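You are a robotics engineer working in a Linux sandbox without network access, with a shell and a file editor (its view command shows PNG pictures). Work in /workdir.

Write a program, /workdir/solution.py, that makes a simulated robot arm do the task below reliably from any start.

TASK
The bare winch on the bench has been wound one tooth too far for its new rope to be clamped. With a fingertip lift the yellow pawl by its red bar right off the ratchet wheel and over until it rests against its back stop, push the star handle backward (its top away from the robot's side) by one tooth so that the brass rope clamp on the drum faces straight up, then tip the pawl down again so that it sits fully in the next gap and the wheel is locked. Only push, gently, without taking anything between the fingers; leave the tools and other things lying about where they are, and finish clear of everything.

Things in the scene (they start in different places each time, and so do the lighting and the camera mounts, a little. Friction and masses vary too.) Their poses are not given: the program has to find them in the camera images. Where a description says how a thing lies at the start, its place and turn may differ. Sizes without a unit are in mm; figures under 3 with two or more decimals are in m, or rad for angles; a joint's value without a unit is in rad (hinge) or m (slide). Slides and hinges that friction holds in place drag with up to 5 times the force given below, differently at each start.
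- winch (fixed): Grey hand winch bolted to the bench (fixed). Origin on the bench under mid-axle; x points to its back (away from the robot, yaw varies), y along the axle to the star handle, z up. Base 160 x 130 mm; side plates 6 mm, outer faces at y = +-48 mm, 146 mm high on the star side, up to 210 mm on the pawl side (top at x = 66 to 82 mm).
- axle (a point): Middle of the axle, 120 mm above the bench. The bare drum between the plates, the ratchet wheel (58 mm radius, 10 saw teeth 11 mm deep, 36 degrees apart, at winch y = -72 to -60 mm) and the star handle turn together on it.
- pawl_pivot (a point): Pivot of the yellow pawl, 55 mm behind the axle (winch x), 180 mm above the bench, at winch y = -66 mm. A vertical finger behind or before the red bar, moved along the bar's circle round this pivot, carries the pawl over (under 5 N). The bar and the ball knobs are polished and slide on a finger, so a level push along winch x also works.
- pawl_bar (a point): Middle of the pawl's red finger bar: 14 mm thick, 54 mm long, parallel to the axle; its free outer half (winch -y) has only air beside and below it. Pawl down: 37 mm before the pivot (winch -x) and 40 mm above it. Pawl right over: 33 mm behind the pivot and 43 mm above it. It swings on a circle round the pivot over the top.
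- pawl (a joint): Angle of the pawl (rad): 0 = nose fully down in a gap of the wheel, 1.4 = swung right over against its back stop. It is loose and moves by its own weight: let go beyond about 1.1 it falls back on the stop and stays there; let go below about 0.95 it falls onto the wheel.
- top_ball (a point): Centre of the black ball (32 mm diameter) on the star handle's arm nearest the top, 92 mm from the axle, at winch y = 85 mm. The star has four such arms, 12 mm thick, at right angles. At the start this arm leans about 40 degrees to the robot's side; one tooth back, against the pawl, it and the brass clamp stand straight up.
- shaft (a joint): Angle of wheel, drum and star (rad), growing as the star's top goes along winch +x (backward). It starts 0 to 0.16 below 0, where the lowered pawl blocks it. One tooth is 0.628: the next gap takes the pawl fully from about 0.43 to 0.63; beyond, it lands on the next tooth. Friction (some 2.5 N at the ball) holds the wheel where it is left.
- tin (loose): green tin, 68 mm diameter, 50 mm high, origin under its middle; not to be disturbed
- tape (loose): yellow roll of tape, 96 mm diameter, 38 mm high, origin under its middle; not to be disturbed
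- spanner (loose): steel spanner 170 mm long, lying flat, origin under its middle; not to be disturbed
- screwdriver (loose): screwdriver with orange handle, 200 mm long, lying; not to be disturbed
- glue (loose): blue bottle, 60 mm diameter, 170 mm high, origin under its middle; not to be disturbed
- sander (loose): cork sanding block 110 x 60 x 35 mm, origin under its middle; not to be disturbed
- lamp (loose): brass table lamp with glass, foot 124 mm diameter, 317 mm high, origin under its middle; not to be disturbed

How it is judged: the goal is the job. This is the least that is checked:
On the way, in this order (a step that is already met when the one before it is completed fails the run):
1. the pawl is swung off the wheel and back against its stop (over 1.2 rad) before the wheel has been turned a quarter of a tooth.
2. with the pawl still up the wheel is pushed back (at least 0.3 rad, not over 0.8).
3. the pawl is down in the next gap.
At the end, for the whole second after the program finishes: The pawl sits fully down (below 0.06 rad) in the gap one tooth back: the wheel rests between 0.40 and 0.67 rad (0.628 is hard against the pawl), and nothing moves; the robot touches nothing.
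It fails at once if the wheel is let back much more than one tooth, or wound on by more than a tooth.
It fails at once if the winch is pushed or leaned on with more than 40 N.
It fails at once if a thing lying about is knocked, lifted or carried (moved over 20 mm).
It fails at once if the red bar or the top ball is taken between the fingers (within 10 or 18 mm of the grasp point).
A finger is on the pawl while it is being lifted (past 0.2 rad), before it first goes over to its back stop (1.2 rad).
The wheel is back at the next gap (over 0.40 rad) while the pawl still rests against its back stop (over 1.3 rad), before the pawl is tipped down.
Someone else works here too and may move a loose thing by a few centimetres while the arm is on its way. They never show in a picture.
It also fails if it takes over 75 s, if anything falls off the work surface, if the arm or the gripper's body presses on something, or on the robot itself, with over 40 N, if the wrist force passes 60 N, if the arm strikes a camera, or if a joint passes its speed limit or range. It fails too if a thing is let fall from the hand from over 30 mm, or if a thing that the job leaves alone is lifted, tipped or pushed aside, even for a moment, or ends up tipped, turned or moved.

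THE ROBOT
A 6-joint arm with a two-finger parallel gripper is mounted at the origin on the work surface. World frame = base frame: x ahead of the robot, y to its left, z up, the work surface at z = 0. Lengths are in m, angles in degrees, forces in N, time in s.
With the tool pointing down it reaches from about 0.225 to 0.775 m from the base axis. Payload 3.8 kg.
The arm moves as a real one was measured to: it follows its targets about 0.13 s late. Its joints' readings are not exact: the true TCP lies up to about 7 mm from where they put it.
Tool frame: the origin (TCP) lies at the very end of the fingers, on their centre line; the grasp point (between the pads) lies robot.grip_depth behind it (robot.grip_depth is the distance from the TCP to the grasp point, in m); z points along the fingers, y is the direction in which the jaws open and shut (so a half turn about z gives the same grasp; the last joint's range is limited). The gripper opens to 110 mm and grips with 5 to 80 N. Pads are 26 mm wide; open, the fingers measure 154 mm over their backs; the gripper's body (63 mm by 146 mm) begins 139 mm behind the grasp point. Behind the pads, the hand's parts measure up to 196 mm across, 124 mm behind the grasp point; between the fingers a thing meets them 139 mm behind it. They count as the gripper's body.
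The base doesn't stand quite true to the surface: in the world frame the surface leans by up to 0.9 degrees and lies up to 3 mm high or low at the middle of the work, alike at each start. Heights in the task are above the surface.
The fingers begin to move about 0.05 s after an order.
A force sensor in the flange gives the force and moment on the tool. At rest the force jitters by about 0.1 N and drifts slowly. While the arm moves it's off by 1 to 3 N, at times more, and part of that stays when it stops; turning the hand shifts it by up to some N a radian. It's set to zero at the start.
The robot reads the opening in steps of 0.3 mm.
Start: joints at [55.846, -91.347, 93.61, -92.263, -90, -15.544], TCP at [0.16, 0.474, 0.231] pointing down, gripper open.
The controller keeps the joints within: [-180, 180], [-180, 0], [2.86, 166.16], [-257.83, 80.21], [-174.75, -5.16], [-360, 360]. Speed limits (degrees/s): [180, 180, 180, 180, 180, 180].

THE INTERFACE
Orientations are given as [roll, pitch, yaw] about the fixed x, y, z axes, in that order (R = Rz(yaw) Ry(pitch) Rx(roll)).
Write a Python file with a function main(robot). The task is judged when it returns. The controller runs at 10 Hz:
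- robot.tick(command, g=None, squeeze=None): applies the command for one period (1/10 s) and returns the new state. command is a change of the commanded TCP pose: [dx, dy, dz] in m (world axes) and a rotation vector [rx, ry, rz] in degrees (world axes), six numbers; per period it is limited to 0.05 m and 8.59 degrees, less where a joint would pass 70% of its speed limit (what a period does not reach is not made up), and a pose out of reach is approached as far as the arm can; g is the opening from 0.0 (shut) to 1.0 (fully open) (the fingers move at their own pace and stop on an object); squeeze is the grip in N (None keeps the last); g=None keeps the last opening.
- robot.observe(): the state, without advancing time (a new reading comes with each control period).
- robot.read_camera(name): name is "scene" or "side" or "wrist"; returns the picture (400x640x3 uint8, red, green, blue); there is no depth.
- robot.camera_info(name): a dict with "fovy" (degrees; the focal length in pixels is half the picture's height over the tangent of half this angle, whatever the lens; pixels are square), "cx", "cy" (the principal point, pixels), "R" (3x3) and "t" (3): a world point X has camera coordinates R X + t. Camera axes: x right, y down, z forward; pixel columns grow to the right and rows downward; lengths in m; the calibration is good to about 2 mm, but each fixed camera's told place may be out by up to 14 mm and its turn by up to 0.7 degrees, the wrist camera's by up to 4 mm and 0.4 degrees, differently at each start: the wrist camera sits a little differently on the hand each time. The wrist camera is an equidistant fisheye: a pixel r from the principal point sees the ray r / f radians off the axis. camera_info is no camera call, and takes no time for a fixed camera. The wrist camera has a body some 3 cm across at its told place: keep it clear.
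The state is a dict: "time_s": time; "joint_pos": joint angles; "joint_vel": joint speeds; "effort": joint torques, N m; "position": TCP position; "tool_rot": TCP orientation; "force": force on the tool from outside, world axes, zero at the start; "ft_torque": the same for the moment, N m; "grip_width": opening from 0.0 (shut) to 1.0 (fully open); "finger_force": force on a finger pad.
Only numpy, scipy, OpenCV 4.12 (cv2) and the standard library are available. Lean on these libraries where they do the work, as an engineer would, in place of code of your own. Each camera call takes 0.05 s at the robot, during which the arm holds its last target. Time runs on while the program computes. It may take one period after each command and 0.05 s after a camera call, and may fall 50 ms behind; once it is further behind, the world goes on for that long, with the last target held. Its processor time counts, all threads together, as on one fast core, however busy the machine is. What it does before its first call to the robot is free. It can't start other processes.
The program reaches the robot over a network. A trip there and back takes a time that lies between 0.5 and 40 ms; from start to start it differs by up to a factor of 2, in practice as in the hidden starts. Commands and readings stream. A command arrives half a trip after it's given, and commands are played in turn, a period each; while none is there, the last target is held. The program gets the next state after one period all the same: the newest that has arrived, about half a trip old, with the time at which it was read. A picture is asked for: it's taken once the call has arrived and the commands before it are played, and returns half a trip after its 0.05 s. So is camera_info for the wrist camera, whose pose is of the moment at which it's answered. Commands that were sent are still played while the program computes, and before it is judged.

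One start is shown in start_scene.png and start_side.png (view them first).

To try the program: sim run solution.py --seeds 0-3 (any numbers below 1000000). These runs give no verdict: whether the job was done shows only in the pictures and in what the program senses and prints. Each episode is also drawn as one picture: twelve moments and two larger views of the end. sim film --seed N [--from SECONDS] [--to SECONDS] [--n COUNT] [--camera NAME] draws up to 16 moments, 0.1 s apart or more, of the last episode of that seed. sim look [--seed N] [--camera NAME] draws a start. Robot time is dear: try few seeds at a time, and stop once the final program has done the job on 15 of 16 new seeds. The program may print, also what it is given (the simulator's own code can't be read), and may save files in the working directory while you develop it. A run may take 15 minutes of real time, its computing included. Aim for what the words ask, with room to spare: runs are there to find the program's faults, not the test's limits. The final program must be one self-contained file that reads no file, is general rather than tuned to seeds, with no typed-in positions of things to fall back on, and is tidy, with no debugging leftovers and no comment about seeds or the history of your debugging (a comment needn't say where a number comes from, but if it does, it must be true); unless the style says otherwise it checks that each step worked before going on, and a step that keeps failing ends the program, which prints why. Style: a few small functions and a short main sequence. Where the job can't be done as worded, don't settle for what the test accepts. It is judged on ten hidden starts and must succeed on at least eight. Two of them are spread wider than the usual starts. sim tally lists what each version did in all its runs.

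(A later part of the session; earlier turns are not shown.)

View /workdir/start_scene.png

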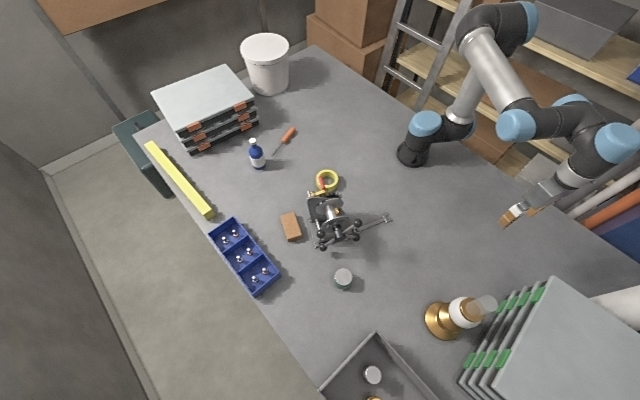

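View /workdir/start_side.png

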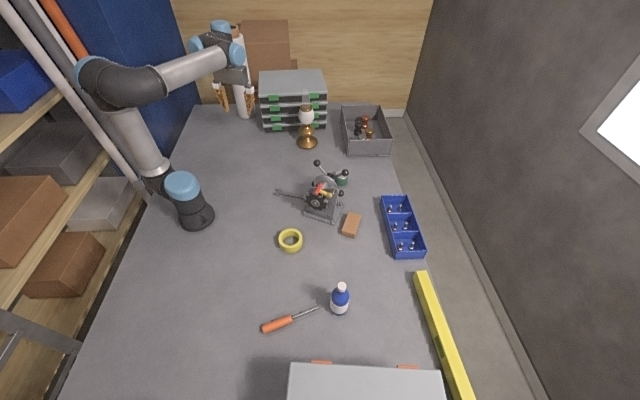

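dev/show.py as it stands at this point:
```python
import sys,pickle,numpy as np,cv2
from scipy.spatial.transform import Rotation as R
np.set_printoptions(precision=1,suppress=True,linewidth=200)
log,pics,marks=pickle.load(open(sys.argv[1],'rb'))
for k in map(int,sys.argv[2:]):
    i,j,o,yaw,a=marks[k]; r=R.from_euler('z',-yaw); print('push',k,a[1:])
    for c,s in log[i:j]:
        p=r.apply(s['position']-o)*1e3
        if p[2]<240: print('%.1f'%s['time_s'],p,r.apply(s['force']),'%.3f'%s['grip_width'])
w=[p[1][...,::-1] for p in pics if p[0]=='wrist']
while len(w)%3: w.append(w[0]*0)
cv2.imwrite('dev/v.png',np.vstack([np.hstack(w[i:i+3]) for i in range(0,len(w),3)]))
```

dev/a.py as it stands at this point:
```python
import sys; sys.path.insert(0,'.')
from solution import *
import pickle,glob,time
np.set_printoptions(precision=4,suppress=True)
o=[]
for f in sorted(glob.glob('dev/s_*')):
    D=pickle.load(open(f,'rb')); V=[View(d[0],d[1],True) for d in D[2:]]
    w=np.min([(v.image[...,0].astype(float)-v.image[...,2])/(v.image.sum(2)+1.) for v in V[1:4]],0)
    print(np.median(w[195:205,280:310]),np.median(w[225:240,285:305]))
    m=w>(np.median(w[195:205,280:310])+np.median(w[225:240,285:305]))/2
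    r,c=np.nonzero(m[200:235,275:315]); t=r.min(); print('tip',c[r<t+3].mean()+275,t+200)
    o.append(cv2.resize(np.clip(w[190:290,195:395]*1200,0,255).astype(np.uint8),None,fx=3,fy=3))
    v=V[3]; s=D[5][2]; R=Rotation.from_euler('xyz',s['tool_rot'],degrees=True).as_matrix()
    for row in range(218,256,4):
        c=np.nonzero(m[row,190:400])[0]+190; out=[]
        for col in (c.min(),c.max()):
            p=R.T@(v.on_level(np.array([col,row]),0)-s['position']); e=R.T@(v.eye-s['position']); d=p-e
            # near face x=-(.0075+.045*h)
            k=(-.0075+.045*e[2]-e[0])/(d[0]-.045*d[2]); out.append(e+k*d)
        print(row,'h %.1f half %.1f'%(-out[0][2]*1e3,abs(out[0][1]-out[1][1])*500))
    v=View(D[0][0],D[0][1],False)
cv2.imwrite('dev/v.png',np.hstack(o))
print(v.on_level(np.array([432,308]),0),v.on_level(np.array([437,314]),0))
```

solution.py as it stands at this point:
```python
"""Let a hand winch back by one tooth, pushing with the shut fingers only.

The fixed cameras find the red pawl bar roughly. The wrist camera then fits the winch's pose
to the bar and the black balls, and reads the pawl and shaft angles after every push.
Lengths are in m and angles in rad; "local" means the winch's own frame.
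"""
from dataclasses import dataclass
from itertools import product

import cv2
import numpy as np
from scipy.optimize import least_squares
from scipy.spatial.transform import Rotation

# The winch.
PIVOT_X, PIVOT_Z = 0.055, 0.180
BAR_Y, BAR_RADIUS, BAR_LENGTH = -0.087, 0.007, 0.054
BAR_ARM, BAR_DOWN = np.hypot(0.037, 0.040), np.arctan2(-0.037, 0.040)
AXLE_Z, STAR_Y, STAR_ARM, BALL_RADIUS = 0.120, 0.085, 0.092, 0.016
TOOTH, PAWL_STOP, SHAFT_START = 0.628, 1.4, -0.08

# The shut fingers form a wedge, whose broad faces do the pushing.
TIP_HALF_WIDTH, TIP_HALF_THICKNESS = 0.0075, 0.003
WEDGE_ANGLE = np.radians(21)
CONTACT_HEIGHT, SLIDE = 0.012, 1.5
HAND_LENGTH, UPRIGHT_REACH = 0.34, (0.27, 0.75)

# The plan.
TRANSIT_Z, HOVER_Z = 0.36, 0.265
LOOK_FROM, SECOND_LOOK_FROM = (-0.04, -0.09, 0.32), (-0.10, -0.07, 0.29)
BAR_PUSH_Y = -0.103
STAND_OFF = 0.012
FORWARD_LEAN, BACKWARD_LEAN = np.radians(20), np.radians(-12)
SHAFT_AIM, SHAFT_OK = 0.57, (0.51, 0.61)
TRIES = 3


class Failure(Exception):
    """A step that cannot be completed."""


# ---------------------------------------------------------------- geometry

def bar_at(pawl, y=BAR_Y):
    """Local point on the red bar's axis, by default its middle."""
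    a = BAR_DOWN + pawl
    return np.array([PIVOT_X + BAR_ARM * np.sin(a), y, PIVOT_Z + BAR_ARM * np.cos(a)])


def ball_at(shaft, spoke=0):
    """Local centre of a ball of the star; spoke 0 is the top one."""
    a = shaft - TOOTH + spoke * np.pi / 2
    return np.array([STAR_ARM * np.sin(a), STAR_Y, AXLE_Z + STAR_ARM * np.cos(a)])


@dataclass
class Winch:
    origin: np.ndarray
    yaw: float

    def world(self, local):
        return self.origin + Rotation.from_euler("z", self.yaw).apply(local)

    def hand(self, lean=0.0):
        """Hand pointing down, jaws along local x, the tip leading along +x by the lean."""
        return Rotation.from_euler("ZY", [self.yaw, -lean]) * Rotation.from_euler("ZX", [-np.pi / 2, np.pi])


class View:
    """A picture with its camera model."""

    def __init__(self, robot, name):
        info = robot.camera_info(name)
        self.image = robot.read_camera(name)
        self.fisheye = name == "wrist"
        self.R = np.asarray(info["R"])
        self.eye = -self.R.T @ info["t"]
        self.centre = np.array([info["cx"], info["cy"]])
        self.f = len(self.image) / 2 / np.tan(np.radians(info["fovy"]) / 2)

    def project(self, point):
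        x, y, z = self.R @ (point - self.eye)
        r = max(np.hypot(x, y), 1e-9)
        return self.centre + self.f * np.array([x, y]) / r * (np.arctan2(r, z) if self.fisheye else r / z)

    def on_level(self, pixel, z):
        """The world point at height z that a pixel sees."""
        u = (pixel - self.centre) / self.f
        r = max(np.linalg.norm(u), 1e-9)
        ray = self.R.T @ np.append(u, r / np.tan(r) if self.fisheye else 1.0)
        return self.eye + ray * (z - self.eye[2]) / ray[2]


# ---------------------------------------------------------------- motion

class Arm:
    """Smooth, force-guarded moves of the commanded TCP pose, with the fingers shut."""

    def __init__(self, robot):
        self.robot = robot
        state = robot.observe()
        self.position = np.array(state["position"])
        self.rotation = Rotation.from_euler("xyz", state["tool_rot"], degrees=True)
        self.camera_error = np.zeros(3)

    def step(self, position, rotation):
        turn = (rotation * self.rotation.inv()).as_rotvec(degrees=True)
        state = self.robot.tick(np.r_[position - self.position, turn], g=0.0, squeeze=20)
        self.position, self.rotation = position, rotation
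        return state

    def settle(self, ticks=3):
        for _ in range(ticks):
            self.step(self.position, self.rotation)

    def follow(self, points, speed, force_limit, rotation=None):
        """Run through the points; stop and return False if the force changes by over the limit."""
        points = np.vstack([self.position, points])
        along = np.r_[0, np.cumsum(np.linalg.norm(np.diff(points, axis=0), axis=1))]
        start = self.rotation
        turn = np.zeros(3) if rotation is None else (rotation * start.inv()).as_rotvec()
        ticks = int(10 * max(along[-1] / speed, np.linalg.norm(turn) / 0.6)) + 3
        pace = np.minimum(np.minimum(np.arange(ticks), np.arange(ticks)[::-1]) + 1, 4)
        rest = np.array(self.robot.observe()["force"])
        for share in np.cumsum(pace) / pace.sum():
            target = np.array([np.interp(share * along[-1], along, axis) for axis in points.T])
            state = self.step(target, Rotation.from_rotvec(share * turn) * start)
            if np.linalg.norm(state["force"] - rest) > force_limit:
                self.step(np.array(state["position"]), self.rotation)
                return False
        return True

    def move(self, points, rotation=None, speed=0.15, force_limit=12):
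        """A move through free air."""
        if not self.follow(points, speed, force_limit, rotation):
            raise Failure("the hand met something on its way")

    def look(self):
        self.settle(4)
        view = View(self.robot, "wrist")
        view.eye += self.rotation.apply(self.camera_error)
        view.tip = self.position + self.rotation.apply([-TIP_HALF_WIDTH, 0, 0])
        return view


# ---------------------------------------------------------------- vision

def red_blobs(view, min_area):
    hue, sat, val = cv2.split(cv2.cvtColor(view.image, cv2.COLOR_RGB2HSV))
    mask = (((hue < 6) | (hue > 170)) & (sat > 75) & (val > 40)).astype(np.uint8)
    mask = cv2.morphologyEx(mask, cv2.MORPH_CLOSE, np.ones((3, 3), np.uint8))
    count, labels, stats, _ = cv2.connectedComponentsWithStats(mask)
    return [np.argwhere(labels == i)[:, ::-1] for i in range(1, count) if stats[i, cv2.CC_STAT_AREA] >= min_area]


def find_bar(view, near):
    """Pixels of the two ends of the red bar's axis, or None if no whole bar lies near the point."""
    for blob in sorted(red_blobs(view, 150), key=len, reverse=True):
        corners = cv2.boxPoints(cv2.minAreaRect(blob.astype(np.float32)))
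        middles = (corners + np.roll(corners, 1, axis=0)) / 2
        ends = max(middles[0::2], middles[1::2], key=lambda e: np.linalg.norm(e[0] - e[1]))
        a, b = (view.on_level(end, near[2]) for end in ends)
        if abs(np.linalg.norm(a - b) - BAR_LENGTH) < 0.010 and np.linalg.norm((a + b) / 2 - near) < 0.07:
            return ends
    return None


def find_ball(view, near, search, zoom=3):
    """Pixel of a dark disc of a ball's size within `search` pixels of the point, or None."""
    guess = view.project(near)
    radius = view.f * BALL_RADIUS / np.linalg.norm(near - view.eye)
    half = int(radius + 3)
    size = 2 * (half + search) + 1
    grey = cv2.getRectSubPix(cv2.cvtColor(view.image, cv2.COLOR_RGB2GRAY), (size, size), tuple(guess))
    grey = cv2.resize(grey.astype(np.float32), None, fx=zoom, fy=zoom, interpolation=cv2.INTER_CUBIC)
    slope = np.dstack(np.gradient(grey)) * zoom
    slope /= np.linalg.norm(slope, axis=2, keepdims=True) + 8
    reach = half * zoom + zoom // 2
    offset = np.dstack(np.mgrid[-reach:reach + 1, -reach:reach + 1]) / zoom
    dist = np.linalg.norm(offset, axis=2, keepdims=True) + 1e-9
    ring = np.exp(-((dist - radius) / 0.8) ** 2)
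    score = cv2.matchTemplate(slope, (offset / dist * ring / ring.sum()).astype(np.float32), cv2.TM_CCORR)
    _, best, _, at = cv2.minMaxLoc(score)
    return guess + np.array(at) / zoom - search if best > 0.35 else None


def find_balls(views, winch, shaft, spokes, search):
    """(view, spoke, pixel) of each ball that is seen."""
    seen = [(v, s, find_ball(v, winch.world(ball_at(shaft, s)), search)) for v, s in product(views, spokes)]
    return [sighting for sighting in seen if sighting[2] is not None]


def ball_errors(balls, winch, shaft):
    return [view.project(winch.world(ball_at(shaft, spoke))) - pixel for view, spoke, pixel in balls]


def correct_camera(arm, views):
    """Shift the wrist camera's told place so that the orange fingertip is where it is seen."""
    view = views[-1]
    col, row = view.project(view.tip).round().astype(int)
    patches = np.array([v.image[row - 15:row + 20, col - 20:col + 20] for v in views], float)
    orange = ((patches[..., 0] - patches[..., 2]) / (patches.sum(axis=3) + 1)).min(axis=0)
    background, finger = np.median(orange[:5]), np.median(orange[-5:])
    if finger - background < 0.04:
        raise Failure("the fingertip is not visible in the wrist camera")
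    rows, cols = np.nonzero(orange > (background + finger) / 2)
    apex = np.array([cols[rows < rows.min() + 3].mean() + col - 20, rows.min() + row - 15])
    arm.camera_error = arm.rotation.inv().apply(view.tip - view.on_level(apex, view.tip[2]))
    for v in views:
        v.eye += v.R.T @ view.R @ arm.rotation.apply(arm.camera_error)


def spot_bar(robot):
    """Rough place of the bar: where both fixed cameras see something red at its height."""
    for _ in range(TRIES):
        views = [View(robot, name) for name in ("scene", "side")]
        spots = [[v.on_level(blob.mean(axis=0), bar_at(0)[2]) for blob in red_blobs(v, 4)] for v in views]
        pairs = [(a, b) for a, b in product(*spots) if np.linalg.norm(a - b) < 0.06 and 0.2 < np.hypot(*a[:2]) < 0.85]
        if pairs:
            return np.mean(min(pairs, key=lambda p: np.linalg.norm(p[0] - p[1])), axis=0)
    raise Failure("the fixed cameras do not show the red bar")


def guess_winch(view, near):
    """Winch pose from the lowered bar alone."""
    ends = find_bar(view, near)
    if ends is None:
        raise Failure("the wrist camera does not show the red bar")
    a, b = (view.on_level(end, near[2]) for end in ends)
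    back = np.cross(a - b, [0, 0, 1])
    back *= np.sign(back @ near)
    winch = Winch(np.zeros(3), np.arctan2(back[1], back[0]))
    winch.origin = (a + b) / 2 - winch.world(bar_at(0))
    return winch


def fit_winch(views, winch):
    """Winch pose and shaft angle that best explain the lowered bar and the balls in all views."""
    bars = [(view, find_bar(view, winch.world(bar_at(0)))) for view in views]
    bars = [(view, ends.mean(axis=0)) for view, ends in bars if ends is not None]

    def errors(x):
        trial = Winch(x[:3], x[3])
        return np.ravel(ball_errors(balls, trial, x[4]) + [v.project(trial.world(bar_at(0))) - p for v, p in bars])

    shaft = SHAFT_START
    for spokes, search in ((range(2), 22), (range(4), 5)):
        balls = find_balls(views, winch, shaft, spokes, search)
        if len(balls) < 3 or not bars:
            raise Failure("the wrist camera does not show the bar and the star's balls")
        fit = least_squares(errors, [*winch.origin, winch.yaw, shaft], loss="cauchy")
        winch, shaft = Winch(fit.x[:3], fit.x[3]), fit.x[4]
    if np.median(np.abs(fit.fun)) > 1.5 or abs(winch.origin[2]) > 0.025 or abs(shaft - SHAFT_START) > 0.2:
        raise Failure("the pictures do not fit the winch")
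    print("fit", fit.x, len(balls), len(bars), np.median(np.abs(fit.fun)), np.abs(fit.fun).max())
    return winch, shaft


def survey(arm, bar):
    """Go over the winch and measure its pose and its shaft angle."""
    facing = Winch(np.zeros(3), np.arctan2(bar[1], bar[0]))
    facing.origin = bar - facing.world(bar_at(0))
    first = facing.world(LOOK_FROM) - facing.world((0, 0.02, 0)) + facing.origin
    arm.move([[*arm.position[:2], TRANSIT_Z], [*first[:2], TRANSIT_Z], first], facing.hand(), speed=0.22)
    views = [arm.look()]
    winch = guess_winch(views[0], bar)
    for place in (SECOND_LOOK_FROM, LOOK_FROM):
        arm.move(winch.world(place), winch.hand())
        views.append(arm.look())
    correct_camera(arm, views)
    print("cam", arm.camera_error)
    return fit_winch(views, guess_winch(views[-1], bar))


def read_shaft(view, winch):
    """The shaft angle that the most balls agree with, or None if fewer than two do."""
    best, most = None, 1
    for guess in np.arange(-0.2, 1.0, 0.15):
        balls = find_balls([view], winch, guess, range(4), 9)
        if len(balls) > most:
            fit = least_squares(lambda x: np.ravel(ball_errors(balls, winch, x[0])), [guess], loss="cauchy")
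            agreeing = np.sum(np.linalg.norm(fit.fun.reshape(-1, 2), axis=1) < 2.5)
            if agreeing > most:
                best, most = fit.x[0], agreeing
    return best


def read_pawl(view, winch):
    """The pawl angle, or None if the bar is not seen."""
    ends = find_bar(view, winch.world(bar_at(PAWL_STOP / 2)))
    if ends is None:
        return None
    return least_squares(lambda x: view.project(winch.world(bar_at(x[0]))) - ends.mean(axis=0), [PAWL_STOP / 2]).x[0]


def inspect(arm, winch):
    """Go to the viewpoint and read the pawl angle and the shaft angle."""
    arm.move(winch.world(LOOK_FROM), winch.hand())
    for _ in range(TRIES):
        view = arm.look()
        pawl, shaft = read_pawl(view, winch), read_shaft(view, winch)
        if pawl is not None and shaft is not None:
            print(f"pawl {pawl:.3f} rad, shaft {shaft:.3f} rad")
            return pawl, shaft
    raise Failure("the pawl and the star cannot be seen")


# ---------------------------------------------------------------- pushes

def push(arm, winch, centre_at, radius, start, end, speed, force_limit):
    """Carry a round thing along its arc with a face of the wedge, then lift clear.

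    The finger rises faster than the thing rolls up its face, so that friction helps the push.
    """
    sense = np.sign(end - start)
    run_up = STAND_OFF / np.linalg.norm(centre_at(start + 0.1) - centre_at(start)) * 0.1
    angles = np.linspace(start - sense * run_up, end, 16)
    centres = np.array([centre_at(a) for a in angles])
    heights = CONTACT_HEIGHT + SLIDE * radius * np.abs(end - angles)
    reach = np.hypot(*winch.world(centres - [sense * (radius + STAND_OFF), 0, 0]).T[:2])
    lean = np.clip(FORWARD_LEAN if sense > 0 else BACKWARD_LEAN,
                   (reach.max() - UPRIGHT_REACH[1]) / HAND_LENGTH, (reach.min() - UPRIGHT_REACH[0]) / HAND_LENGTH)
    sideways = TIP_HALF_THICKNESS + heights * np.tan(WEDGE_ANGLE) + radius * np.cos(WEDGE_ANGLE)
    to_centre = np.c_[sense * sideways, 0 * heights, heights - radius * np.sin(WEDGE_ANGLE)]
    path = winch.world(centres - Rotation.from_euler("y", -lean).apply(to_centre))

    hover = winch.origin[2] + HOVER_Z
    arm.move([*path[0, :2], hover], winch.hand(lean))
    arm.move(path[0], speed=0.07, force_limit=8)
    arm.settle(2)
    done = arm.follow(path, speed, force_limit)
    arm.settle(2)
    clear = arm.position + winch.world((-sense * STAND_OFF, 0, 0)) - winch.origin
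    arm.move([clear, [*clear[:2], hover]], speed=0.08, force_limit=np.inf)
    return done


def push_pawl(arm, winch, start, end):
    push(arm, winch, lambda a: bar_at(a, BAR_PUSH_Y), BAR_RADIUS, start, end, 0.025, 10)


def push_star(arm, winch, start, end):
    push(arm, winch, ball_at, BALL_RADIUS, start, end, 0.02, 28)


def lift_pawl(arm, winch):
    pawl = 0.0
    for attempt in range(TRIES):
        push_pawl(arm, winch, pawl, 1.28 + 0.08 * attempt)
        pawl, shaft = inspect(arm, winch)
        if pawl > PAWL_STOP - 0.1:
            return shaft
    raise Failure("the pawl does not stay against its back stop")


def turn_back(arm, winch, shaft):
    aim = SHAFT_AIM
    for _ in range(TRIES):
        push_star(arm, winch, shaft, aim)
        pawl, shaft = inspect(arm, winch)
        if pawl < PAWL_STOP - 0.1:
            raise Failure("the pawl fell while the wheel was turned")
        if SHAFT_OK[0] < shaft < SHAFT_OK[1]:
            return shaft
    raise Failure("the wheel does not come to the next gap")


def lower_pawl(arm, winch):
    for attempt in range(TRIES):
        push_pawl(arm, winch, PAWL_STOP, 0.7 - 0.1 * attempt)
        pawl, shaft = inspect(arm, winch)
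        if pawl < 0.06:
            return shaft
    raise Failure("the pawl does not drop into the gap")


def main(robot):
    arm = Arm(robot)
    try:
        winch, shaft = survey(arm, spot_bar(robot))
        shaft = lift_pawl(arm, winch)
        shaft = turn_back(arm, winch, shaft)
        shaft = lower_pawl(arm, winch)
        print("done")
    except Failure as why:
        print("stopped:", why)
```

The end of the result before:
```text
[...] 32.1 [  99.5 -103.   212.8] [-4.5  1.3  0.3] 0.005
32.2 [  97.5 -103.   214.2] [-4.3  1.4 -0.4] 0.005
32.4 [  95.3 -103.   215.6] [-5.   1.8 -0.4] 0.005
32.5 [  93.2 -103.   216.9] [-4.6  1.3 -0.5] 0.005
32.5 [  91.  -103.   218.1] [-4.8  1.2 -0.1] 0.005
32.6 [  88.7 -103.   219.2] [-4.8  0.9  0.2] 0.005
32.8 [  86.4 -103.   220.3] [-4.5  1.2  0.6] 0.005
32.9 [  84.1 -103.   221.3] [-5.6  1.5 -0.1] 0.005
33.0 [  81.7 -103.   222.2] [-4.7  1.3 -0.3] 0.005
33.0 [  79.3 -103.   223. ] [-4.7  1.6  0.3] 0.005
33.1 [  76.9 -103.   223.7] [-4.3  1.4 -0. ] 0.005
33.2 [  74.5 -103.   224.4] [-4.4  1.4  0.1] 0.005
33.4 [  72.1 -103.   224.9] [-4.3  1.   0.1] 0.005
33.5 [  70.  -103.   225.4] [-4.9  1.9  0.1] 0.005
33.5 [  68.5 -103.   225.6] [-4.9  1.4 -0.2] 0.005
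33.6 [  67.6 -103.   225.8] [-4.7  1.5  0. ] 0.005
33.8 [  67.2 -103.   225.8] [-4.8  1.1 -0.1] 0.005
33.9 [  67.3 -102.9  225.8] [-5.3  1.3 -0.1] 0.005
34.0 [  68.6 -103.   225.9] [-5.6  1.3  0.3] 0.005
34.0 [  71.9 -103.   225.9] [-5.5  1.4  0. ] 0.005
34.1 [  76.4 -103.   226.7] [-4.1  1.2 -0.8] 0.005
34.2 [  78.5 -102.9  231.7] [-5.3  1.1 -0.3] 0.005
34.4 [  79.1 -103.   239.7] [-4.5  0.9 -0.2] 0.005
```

```bash
cd /workdir; python3 - <<'E'
s=open('solution.py').read()
s=s.replace('''def main(''','''def seat_wheel(arm, winch, shaft):
    push(arm, winch, ball_at, BALL_RADIUS, shaft, TOOTH + 0.02, 0.005, 18)
    inspect(arm, winch)


def main(''').replace('''        print("done")''','''        seat_wheel(arm, winch, shaft)
        print("done")''')
open('solution.py','w').write(s)
E
cat solution.py dev/tail.py > dev/try.py; sim run dev/try.py --seeds 0,22,11 | tee dev/out;  for f in $(grep -o '/workdir/dev/log.*' dev/out); do python3 dev/show.py $f 3 | tail -n +28 | head -42; echo; done
```

```text
seed 0: ran (48.59 s, 0.88 s of it while the program computed)
  peaks (forces smoothed over 0.04 s; joint_speed as a share of its limit): {'wrist_N': 13.24, 'joint_speed': 0.33}
  printed:
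    cam [-0.0014 -0.0011 -0.    ]
    fit [ 0.6214  0.0745  0.0063  0.4348 -0.0833] 12 3 0.29108121487982075 1.0624900316946082
    pawl 1.426 rad, shaft -0.085 rad
    pawl 1.425 rad, shaft 0.575 rad
    pawl -0.000 rad, shaft 0.575 rad
    pawl -0.001 rad, shaft 0.644 rad
    done
    /workdir/dev/log_19786.pkl
seed 22: ran (50.08 s, 0.9 s of it while the program computed)
  peaks (forces smoothed over 0.04 s; joint_speed as a share of its limit): {'wrist_N': 20.2, 'joint_speed': 0.28}
  printed:
    cam [ 0.0002 -0.002  -0.    ]
    fit [ 0.5844 -0.1857  0.0029  0.2498 -0.1049] 12 3 0.41906585509646277 1.393813626387157
    pawl 1.429 rad, shaft -0.104 rad
    pawl 1.423 rad, shaft 0.576 rad
    pawl 0.012 rad, shaft 0.576 rad
    pawl 0.029 rad, shaft 0.639 rad
    done
    /workdir/dev/log_69354.pkl
seed 11: ran (1.82 s)
  peaks (forces smoothed over 0.04 s; joint_speed as a share of its limit): {'wrist_N': 0.02, 'joint_speed': 0.0}
  printed:
    stopped: the fixed cameras do not show the red bar
    /workdir/dev/log_64024.pkl
seed 0 drawn, picture: /workdir/pics/film_11_0.png
seed 22 drawn, picture: /workdir/pics/film_11_22.png
3 run
41.2 [-28.9  85.  194.6] [-5.1  1.2 -0.4] 0.005
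41.3 [-28.4  85.  194.8] [-4.9  1.5 -0.2] 0.005
41.4 [-27.9  85.  195. ] [-4.7  1.4 -0.7] 0.005
41.5 [-27.4  85.  195.2] [-5.   1.4 -0.3] 0.005
41.6 [-26.9  85.  195.3] [-4.9  1.9 -0.6] 0.005
41.7 [-26.5  85.  195.5] [-5.2  1.8 -0.3] 0.005
41.8 [-26.1  85.  195.6] [-6.4  1.4 -0.5] 0.005
41.9 [-25.8  85.  195.6] [-9.6  1.7  0. ] 0.005
42.0 [-25.6  85.  195.6] [-13.3   1.9   0.6] 0.005
42.1 [-25.3  85.  195.7] [-14.    1.6   0.5] 0.005
42.2 [-24.8  85.  195.8] [-14.    1.9   0.8] 0.005
42.3 [-24.3  85.  195.9] [-14.5   1.7  -0.2] 0.005
42.4 [-23.9  85.  196. ] [-13.8   1.7  -0.2] 0.005
42.5 [-23.4  85.  196.2] [-14.1   1.9  -0.5] 0.005
42.6 [-22.9  85.  196.3] [-14.    1.7  -0.6] 0.005
42.7 [-22.4  85.  196.4] [-13.8   1.9  -1.1] 0.005
42.8 [-22.   85.  196.5] [-13.5   1.6  -1.2] 0.005
42.9 [-21.5  85.  196.6] [-13.7   2.1  -1.4] 0.005
43.0 [-21.   85.  196.8] [-13.7   2.   -1.2] 0.005
43.1 [-20.5  85.  196.8] [-13.7   1.8  -1.7] 0.005
43.2 [-20.1  85.1 196.9] [-13.5   2.   -2. ] 0.005
43.3 [-19.6  85.1 197.1] [-13.3   1.9  -2.1] 0.005
43.4 [-19.1  85.1 197.2] [-13.2   2.2  -2.8] 0.005
43.5 [-18.8  85.1 197.2] [-14.6   1.9  -2.7] 0.005
43.6 [-18.6  85.1 197.2] [-16.9   2.1  -2.1] 0.005
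43.7 [-18.5  85.1 197.2] [-17.9   2.7  -1.6] 0.005
43.8 [-18.5  85.1 197.2] [-17.9   2.8  -1.3] 0.005
43.9 [-18.6  85.  197.2] [-16.3   2.3  -2.3] 0.005
44.0 [-19.2  85.  197.8] [-5.6  1.  -0.3] 0.005
44.1 [-22.1  85.  198.3] [-4.5  1.4 -0.5] 0.005
44.2 [-26.6  85.  199.4] [-5.2  1.3 -1.2] 0.005
44.3 [-28.7  85.  204.9] [-5.9  1.5 -1.2] 0.005
44.4 [-29.1  85.  213. ] [-4.6  2.1 -0.7] 0.005
44.5 [-29.1  85.  221.6] [-4.3  1.7 -0.2] 0.005
44.6 [-29.1  85.  230.3] [-4.8  0.5 -0.7] 0.005
44.7 [-29.1  85.  239.1] [-5.2  1.3 -1.2] 0.005

42.6 [-28.9  85.  194.6] [ 0.8 -0.9  0. ] 0.005
42.7 [-28.4  85.  194.8] [ 0.6 -1.2 -0.5] 0.005
42.8 [-27.9  85.  195. ] [ 0.8 -0.9 -0.2] 0.005
42.9 [-27.4  85.  195.2] [ 0.5 -0.9 -0.1] 0.005
43.0 [-27.   85.  195.4] [ 0.9 -1.1 -0. ] 0.005
43.1 [-26.5  85.  195.5] [ 0.6 -0.8 -0.4] 0.005
43.2 [-26.1  85.  195.6] [-0.8 -0.7 -0.8] 0.005
43.3 [-25.8  85.  195.6] [-3.4 -1.1 -0.9] 0.005
43.4 [-25.6  85.  195.6] [-6.8 -0.4 -0.4] 0.005
43.5 [-25.3  85.  195.6] [-8.2  0.1 -0.3] 0.005
43.6 [-24.9  85.  195.8] [-7.7 -0.  -0.5] 0.005
43.7 [-24.4  85.  195.9] [-8.2  0.1 -0.5] 0.005
43.8 [-24.  85. 196.] [-8.2 -0.1 -0.7] 0.005
43.9 [-23.5  85.  196.1] [-8.4  0.1 -1.4] 0.005
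44.0 [-23.   85.  196.2] [-8.1 -0.  -1.4] 0.005
44.1 [-22.5  85.  196.4] [-8.1 -0.1 -1.8] 0.005
44.2 [-22.1  85.  196.5] [-7.6  0.1 -2.4] 0.005
44.3 [-21.6  85.  196.6] [-7.9  0.1 -2.6] 0.005
44.4 [-21.1  85.  196.7] [-7.7 -0.4 -3.1] 0.005
44.5 [-20.7  85.  196.8] [-7.8 -0.4 -3. ] 0.005
44.6 [-20.2  85.  196.9] [-9.2 -0.3 -3.3] 0.005
44.7 [-20.   85.  196.9] [-12.4   0.3  -2.8] 0.005
44.8 [-19.7  85.  196.9] [-15.3   0.6  -1.6] 0.005
44.9 [-19.5  85.  196.9] [-18.6   1.3  -0.8] 0.005
45.0 [-19.5  85.  196.8] [-19.5   1.6   0.3] 0.005
45.1 [-19.9  85.  196.6] [-12.1   0.9   1.6] 0.005
45.2 [-20.1  85.  196.6] [-7.5  0.4  1.9] 0.005
45.3 [-20.2  85.  196.6] [-6.2  0.1  1.5] 0.005
45.4 [-21.   85.  196.7] [ 0.8 -0.5  0.1] 0.005
45.5 [-23.7  85.  196.8] [ 1.3 -1.2 -0.2] 0.005
45.6 [-28.4  85.  197.1] [ 0.3 -0.8 -0.8] 0.005
45.7 [-30.9  85.1 201.4] [ 0.3 -1.  -0.9] 0.005
45.8 [-31.4  85.  208.7] [ 0.4 -0.7 -0.4] 0.005
45.9 [-31.5  85.  216.5] [ 0.5 -0.6 -0.2] 0.005
46.0 [-31.5  85.  224.5] [ 0.8 -0.6 -0.5] 0.005
46.1 [-31.5  85.  232.5] [ 0.5 -1.   0. ] 0.005


Traceback (most recent call last):
  File "/workdir/dev/show.py", line 6, in <module>
    i,j,o,yaw,a=marks[k]; r=R.from_euler('z',-yaw); print('push',k,a[1:])
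                ~~~~~^^^
IndexError: list index out of range
```

```bash
cd /workdir; cat > dev/a.py <<'E'
import sys; sys.path.insert(0,'.')
from solution import *
import pickle
class F:
    def __init__(s,p): s.p=p
    def camera_info(s,n): return s.p[2]
    def read_camera(s,n): return s.p[1]
_,pics,_=pickle.load(open('dev/log_64024.pkl','rb'))
o=[]
for p in pics[:2]:
    v=View(F(p),p[0]); print([(v.on_level(b.mean(0),.22).round(3),len(b)) for b in red_blobs(v,2)])
    c=v.project(np.array([.44,-.22,.22])); o.append(cv2.resize(cv2.getRectSubPix(p[1],(80,80),tuple(c))[...,::-1],None,fx=8,fy=8,interpolation=cv2.INTER_NEAREST))
    if p[0]=='scene':
        h=cv2.cvtColor(cv2.getRectSubPix(p[1],(20,20),tuple(c.round()+.5)),cv2.COLOR_RGB2HSV); print(h[...,0]);print(h[...,1])
_,pics,_=pickle.load(open('dev/log_69354.pkl','rb'))
w=[p for p in pics if p[0]=='wrist']
o2=[cv2.resize(w[k][1][150:240,310:390,::-1],(426,480),interpolation=cv2.INTER_CUBIC) for k in (2,-2,-1)]
for k in (2,-2,-1):
    v=View(F(w[k]),'wrist'); b=max(red_blobs(v,150),key=len); print(b.mean(0),find_bar(v,np.array([.62,-.27,.22])).mean(0))
cv2.imwrite('dev/v.png',np.vstack([np.hstack(o)[:,:1278],np.hstack(o2)]))
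E
python3 dev/a.py
```

View /workdir/dev/v.png

```text
[(array([-0.154,  0.684,  0.22 ]), 148)]
[[11 12 14 18 19 18 18 20 21 23 21 21 19 16 14 13 11 13 15 17]
 [12 15 17 17 21 21 23 23 23 21 21 19 16 15 12  9  9 10 11 14]
 [15 17 19 21 20 23 21 23 21 21 21 19 16 13  9  7  6  7  9 12]
 [18 18 21 21 21 23 23 23 21 21 21 20 15 11  8  6  6  7  8 12]
 [21 21 20 21 21 21 21 23 23 23 21 19 16 11  8  6  6  7 10 14]
 [23 20 23 23 21 23 23 23 23 24 23 21 17 12  9  7  7  9 12 16]
 [23 23 23 23 23 23 23 23 24 23 24 22 19 14 11  9  8 10 14 18]
 [20 23 23 23 23 23 23 24 25 25 24 22 20 16 13 10 10 12 17 22]
 [23 23 23 23 23 23 21 23 25 25 25 24 22 19 14 11 11 13 17 20]
 [23 23 23 23 23 23 23 25 24 26 26 24 23 18 15 12 11 13 17 21]
 [23 23 23 23 23 24 23 25 26 26 26 25 22 19 15 12 11 13 17 21]
 [22 20 23 20 23 22 23 25 26 26 26 25 23 19 15 12 11 13 17 20]
 [22 20 20 21 21 22 24 25 26 26 26 25 23 20 16 13 12 14 17 20]
 [22 19 20 19 19 22 23 24 25 25 25 24 23 20 17 14 14 15 18 20]
 [21 22 30 19 20 21 22 23 24 25 24 24 23 20 18 16 16 16 18 20]
 [21 19 27 19 20 20 21 22 23 23 23 23 22 20 19 18 17 18 18 19]
 [20 21  0 20 20 21 21 22 22 22 22 22 21 20 19 18 18 18 18 20]
 [21 23 30 18 20 20 20 21 21 21 21 21 21 20 19 19 19 19 19 19]
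 [25 25 23 21 21 20 20 20 21 21 21 21 21 20 20 19 19 19 19 19]
 [30 20 23 20 22 20 20 20 20 21 21 21 22 21 21 20 19 18 19 19]]
[[ 61  46  33  24  19  17  17  16  17  15  17  18  18  19  22  24  26  26
   23  20]
 [ 41  30  23  19  17  17  16  16  16  17  17  18  19  23  27  33  35  35
   30  24]
 [ 30  23  19  17  16  16  17  16  17  17  17  18  22  26  35  49  56  48
   40  31]
 [ 22  18  18  17  17  16  16  16  17  17  18  19  23  30  46  75  67  59
   54  38]
 [ 18  18  16  17  17  17  17  17  16  17  18  21  27  37  53  87  82  73
   64  48]
 [ 17  16  16  16  18  17  17  16  17  18  21  26  34  43  61  94  94  88
   73  58]
 [ 17  16  16  16  16  16  16  17  18  22  27  34  42  53  72 106  96  87
   71  62]
 [ 16  16  16  16  16  17  17  18  22  29  38  46  56  60  74 115 100  90
   69  63]
 [ 16  16  16  16  16  18  19  23  30  39  50  55  59  62  81 104  90 111
  101 100]
 [ 16  16  16  16  16  17  22  26  37  50  55  61  66  74 100 130 115 127
  141 139]
 [ 16  17  16  16  16  19  24  33  47  55  60  68  79 108 144  96  85 130
  130 136]
 [ 15  16  16  16  18  21  29  41  53  59  66  76 103 141 138  95  84 125
  121 126]
 [ 15  16  15  15  20  25  34  47  56  62  70  82 136 138 149 131 116 115
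  106 125]
 [ 16  13  12  14  24  30  41  56  61  68  79 106 132 137 168 178 174 126
  108 162]
 [ 14  12   7  20  31  43  58  61  63  72  81 110 135 149 188 164 130 119
  110 115]
 [ 14  12  10  27  37  56  62  61  70  79  83 102 143 180 150 127 121 125
  104  70]
 [ 13  10   0  29  38  50  51  55  74  90  92 101 106 108 103 100 106 114
  117  73]
 [ 10   9   2  23  33  46  50  55  72  84  94 108 105 109 103 104 108 111
  107  84]
 [ 11  11  14  17  21  33  52  82  87  90 119 163 174 166 143 114 125 114
  111 102]
 [ 18  13  16  26  38  34  34  40  57 105 133 134  96  83  59  42  51  52
   63  91]]
[(array([-1.398,  1.785,  0.22 ]), 343), (array([ 0.421, -0.2  ,  0.22 ]), 47)]
[359.90983607 196.69508197] [360.  196.5]
[356.68824532 195.78875639] [356.76935 195.53429]
[356.68483816 195.7274276 ] [357.5 195.5]
```

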